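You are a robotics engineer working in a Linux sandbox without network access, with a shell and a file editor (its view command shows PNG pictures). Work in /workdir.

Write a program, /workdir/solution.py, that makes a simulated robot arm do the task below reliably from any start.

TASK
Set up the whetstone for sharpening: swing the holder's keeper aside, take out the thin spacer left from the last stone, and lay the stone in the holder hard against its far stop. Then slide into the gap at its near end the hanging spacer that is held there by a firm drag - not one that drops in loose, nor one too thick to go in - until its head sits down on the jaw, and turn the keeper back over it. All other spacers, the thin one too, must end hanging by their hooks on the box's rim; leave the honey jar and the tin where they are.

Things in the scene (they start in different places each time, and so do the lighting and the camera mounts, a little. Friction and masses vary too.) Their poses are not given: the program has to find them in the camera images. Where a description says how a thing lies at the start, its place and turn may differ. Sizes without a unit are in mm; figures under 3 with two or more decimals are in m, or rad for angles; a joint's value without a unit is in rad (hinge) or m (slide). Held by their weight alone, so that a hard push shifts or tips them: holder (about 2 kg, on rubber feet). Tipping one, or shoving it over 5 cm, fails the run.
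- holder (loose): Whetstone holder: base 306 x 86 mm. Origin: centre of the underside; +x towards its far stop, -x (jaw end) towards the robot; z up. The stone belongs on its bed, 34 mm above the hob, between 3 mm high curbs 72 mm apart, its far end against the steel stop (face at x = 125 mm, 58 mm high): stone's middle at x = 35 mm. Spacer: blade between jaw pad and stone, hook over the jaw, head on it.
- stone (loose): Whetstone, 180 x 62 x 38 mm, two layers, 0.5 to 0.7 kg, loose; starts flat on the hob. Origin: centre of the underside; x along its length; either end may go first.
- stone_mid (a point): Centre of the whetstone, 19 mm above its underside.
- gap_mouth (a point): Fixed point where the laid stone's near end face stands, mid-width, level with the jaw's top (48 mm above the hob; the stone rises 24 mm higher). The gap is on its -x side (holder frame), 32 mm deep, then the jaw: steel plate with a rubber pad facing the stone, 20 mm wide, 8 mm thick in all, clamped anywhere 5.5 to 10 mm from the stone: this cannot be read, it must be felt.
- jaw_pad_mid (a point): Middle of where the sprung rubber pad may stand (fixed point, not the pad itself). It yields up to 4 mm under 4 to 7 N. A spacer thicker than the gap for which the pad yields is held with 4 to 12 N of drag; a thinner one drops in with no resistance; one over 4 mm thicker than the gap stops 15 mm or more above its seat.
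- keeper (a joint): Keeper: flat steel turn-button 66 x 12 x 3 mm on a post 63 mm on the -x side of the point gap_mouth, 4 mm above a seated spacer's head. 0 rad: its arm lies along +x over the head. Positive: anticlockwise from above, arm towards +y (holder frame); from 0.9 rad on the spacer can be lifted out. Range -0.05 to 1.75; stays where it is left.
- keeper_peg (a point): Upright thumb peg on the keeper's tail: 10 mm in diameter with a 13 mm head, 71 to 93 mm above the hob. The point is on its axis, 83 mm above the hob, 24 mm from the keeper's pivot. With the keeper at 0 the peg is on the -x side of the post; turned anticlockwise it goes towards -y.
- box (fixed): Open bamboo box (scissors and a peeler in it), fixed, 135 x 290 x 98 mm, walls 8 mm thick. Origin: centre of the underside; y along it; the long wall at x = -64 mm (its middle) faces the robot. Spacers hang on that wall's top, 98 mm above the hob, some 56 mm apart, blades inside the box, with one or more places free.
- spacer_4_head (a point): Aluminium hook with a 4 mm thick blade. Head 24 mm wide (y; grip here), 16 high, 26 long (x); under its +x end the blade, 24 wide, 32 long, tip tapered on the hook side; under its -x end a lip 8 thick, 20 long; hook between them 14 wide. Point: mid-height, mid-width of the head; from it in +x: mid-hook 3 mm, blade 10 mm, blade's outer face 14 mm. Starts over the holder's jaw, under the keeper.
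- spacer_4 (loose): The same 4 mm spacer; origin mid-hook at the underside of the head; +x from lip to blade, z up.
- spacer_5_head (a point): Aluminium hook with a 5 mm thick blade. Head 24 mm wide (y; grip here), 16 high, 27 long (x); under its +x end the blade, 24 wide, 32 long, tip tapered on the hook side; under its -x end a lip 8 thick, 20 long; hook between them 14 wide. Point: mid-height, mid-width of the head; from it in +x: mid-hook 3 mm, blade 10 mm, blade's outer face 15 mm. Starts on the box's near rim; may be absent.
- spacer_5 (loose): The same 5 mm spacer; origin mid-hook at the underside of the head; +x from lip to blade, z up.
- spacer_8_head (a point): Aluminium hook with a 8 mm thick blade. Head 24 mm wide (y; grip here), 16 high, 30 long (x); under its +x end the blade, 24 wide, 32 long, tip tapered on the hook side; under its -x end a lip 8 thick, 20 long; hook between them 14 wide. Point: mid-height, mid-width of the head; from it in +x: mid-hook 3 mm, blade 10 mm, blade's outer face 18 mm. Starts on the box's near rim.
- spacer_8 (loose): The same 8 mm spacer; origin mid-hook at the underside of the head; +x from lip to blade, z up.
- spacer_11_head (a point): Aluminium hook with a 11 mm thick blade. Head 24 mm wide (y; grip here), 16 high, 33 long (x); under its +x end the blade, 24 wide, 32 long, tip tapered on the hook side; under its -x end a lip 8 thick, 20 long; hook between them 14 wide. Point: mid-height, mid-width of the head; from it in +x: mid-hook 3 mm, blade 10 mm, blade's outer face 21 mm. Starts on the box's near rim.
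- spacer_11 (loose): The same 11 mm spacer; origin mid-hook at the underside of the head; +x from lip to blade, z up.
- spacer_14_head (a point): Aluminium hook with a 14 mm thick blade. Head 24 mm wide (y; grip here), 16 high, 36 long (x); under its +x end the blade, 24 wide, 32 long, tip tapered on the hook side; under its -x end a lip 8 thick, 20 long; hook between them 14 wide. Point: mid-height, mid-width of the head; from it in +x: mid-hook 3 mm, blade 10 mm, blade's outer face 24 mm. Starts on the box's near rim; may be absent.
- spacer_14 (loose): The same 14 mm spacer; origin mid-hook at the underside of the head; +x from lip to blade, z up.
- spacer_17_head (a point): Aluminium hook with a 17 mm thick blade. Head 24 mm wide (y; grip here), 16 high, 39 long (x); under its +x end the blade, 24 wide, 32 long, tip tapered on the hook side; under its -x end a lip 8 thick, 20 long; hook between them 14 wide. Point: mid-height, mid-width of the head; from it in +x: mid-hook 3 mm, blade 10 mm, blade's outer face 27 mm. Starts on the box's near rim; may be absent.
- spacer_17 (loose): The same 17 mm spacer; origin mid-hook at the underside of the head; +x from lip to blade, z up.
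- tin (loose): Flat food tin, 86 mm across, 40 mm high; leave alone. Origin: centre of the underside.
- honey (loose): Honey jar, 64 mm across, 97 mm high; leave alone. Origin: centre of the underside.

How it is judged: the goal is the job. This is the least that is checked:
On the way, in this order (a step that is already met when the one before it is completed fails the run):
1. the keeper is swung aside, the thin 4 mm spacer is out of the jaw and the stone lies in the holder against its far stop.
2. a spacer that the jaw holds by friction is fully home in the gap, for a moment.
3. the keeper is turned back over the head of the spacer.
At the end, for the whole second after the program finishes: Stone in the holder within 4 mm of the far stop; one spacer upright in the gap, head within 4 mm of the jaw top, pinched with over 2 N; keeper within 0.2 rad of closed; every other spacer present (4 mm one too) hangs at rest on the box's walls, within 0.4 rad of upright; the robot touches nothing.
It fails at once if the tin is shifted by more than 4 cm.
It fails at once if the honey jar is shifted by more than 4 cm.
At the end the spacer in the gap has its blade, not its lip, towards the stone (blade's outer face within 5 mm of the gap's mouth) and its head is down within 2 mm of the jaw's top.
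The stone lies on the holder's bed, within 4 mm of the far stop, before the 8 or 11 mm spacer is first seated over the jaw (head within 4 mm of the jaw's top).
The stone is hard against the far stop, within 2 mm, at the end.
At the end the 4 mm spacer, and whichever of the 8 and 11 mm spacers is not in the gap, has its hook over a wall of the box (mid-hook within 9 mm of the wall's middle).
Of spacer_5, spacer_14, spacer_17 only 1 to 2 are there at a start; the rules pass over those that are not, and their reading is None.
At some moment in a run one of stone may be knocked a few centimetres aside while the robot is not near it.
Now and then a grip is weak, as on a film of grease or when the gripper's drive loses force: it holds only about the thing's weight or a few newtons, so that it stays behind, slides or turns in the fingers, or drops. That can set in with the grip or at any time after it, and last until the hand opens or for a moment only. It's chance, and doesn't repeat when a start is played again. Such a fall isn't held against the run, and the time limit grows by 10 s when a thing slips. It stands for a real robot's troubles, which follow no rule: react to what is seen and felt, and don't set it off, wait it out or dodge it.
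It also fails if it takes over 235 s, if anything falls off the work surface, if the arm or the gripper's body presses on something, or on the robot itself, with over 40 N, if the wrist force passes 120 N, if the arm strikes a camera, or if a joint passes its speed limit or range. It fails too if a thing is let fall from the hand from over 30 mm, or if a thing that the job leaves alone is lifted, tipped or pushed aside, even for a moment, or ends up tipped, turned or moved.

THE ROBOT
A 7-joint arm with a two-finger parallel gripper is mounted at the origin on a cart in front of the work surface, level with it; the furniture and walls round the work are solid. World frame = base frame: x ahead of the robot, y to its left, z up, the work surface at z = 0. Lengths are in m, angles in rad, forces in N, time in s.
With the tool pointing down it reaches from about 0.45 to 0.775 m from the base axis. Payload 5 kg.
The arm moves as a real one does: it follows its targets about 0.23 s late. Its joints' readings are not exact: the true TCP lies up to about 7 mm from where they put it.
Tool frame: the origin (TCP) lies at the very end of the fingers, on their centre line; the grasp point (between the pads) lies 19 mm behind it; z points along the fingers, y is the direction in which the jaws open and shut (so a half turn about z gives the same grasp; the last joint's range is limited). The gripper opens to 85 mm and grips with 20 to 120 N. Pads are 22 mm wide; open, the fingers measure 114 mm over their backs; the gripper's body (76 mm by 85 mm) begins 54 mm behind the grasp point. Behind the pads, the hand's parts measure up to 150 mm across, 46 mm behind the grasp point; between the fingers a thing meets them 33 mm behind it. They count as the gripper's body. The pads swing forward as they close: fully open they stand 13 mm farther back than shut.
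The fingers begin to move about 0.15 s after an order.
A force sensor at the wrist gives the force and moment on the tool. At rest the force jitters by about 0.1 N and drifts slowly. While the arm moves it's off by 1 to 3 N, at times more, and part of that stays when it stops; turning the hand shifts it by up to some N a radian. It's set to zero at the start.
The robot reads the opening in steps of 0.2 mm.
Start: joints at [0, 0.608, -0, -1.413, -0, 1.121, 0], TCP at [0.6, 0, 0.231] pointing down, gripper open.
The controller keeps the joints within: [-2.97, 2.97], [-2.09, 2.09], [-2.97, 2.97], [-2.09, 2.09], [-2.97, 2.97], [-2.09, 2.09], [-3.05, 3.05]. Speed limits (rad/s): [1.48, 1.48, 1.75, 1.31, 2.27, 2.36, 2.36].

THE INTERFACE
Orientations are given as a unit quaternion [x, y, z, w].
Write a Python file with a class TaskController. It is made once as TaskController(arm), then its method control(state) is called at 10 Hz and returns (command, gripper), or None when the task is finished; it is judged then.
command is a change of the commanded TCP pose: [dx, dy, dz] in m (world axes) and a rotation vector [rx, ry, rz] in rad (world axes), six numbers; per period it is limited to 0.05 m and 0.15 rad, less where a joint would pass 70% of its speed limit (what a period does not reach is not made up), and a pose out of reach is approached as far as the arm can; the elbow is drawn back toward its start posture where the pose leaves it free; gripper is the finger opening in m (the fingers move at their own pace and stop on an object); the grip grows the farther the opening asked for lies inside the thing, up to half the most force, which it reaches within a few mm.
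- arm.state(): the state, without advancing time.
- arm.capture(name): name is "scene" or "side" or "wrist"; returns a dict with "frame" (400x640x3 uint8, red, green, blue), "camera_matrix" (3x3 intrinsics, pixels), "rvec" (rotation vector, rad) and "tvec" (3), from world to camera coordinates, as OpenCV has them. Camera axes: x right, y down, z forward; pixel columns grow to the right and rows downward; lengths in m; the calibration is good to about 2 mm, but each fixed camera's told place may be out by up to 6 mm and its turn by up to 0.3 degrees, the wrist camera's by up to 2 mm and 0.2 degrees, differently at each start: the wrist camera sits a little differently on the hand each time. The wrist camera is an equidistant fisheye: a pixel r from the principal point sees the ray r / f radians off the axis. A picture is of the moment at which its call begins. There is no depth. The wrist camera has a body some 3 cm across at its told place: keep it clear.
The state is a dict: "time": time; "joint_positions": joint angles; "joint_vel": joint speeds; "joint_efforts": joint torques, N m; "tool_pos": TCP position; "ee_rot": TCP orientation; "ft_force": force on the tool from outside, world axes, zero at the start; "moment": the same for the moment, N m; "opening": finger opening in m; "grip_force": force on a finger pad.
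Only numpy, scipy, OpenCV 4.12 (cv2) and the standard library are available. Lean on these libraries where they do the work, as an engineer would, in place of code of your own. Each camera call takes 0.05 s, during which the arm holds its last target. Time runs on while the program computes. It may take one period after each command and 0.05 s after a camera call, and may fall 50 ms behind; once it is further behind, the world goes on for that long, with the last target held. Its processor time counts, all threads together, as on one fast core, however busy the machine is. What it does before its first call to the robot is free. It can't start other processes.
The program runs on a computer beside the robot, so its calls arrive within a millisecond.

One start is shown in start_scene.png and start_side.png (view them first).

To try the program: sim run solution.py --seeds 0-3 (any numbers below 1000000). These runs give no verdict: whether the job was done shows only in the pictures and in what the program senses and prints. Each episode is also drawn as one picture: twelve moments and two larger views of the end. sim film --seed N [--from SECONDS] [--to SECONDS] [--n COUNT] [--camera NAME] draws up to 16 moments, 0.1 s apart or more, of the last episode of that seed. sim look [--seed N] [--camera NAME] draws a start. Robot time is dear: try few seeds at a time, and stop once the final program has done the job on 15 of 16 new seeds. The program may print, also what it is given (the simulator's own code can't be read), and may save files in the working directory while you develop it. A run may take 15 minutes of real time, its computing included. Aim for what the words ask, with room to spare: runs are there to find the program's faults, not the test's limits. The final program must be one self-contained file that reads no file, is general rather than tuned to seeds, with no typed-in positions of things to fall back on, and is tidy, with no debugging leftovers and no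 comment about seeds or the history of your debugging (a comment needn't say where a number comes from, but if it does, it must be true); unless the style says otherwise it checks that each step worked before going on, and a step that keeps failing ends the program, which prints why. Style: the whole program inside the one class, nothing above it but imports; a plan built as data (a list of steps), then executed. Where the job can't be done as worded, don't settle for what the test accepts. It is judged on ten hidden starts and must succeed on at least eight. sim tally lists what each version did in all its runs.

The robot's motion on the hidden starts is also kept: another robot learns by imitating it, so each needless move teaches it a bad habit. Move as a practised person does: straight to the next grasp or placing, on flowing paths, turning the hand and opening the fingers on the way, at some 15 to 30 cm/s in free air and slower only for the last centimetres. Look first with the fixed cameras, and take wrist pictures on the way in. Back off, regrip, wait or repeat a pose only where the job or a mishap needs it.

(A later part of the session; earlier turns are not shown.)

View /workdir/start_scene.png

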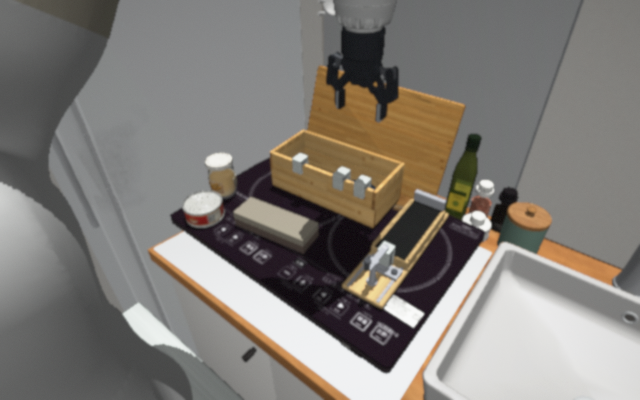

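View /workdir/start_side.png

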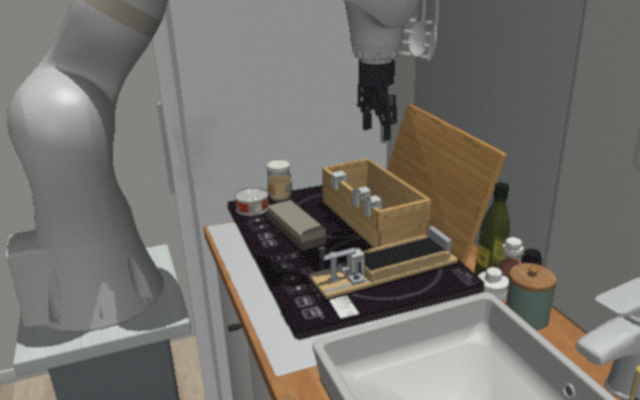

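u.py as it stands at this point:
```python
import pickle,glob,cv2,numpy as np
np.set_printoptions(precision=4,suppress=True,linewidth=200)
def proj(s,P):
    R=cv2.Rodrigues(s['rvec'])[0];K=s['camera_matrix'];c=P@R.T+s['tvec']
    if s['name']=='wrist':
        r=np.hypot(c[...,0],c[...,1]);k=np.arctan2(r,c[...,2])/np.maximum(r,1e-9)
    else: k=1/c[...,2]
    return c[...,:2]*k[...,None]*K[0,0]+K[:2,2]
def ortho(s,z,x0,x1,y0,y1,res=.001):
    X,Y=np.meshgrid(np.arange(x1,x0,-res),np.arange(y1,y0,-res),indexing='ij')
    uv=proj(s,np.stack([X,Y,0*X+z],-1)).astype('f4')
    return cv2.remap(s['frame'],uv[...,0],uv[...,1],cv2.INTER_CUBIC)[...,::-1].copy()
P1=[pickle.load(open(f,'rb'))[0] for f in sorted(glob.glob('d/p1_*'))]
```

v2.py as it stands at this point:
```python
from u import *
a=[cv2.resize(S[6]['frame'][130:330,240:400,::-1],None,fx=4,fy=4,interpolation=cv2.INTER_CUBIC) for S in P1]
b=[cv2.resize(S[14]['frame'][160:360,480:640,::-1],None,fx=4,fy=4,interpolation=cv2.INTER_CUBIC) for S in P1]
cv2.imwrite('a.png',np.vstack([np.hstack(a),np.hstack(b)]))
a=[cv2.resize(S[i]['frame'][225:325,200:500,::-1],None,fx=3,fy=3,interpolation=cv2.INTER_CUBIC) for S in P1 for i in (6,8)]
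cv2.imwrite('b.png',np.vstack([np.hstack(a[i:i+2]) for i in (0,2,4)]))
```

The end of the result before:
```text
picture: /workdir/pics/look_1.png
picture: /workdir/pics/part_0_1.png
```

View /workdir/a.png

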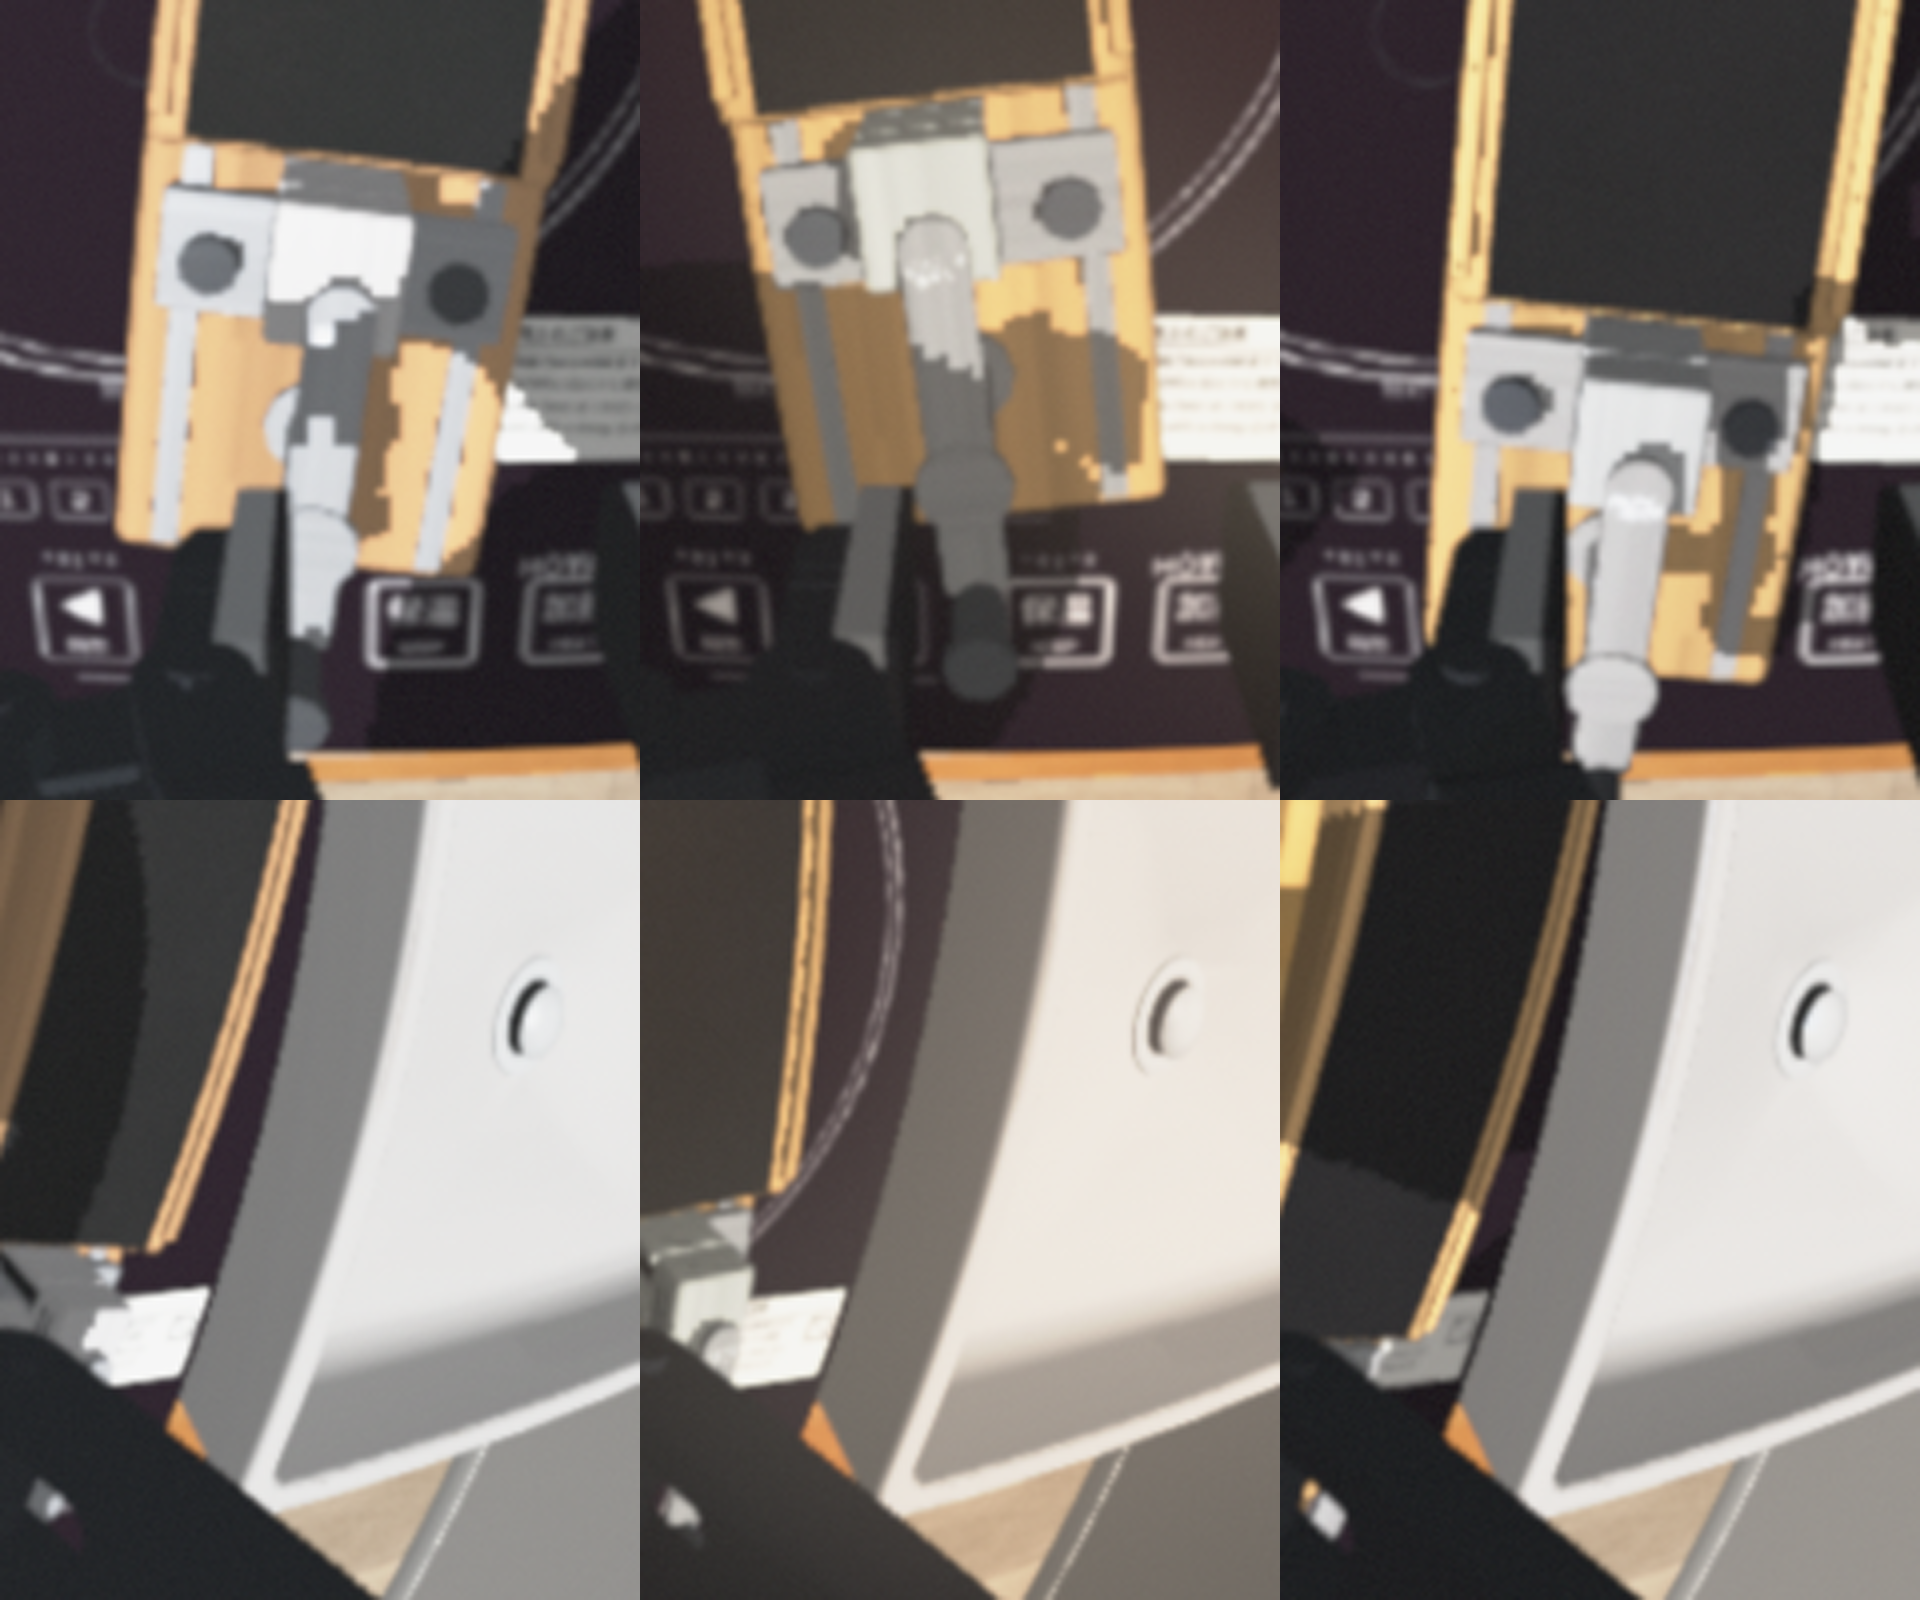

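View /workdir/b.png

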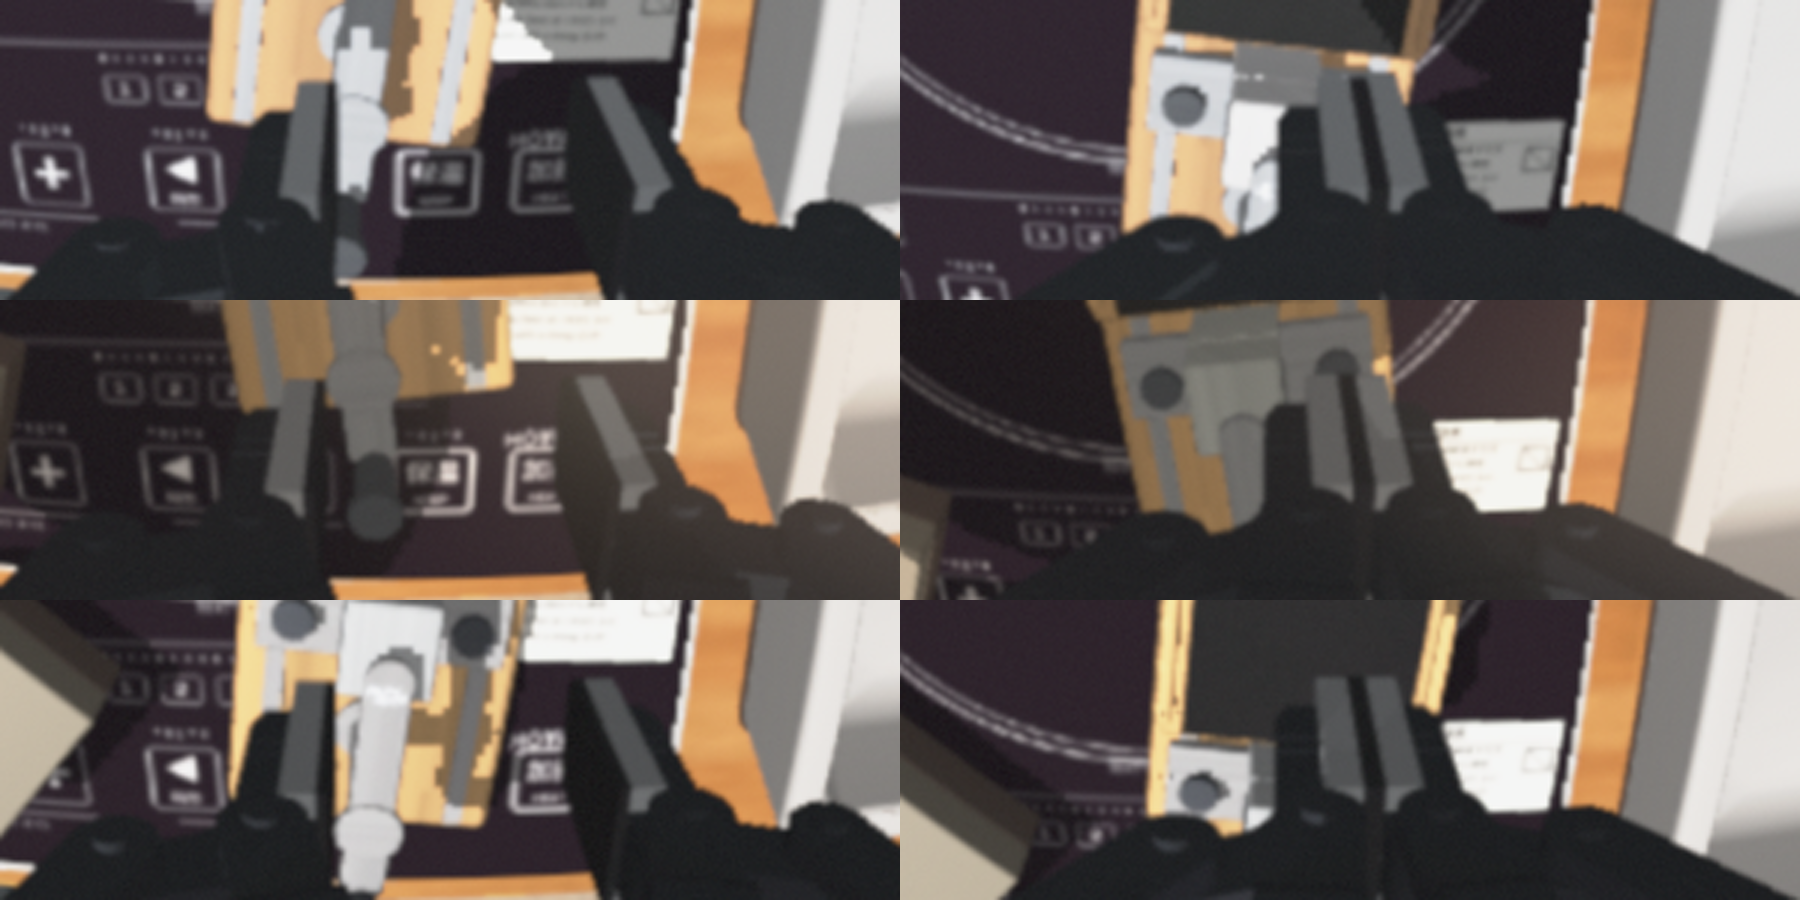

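View /workdir/pics/look_1.png

View /workdir/pics/part_0_1.png

```bash
cd /workdir; cat > v2.py <<'E'
from u import *
from scipy.spatial.transform import Rotation as Ro
a=[cv2.resize(S[12]['frame'][0:330,480:640,::-1],None,fx=4,fy=4,interpolation=cv2.INTER_CUBIC) for S in P1]
cv2.imwrite('a.png',np.hstack(a))
a=[np.hstack([ortho(S[i],0.0,.35,.85,-.3,.35) for i in (0,1,2)]) for S in P1]
cv2.imwrite('b.png',np.vstack(a))
for s in P1[0][2:]:
    st=s['state'];Rt=Ro.from_quat(st['ee_rot']).as_matrix();R=cv2.Rodrigues(s['rvec'])[0];c=-R.T@s['tvec']
    print(st['time'],Rt.T@(c-st['tool_pos']),Ro.from_matrix(R@Rt).as_rotvec(),st['opening'])
E
python3 v2.py
```

View /workdir/a.png

View /workdir/b.png

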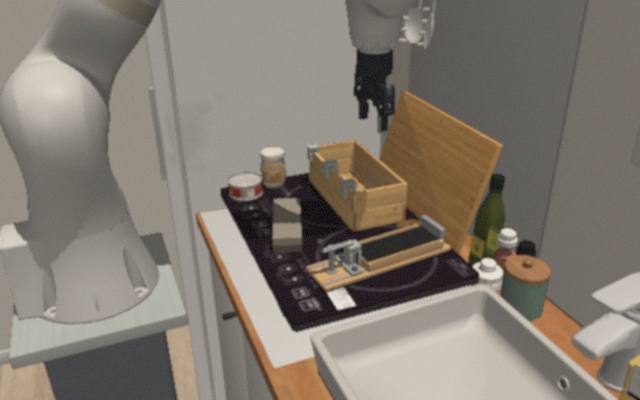

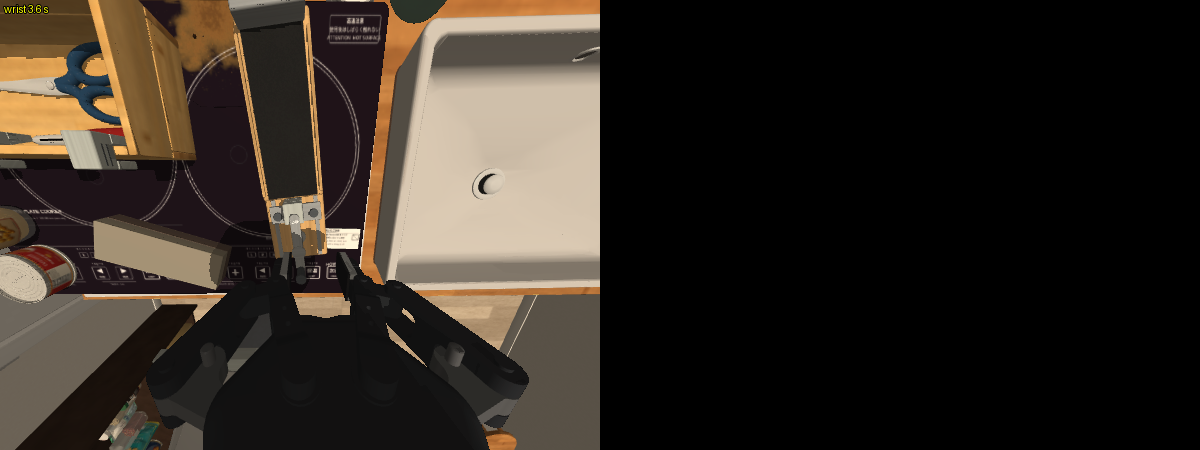

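```text
0.1 [ 0.0799 -0.0146 -0.1434] [ 0.2477  0.2465 -1.5569] 0.08547
0.85 [ 0.0799 -0.0146 -0.1434] [ 0.2477  0.2465 -1.5569] 0.04004
2.2 [ 0.0799 -0.0146 -0.1434] [ 0.2477  0.2465 -1.5569] 0.04004
2.75 [ 0.0799 -0.0146 -0.1434] [ 0.2477  0.2465 -1.5569] 0.04004
3.8 [ 0.0799 -0.0146 -0.1434] [ 0.2477  0.2465 -1.5569] 0.04004
4.35 [ 0.0799 -0.0146 -0.1434] [ 0.2477  0.2465 -1.5569] 0.0
5.4 [ 0.0799 -0.0146 -0.1434] [ 0.2477  0.2465 -1.5569] 0.0
5.95 [ 0.0799 -0.0146 -0.1434] [ 0.2477  0.2465 -1.5569] 0.050666
7.0 [ 0.0799 -0.0146 -0.1434] [ 0.2477  0.2465 -1.5569] 0.085008
7.75 [ 0.0799 -0.0146 -0.1434] [ 0.2477  0.2465 -1.5569] 0.085008
9.1 [ 0.0799 -0.0146 -0.1434] [ 0.2477  0.2465 -1.5569] 0.085008
9.65 [ 0.0799 -0.0146 -0.1434] [ 0.2477  0.2465 -1.5569] 0.044968
10.7 [ 0.0799 -0.0146 -0.1434] [ 0.2477  0.2465 -1.5569] 0.044968
11.25 [ 0.0799 -0.0146 -0.1434] [ 0.2477  0.2465 -1.5569] 0.044968
12.3 [ 0.0799 -0.0146 -0.1434] [ 0.2477  0.2465 -1.5569] 0.044968
```

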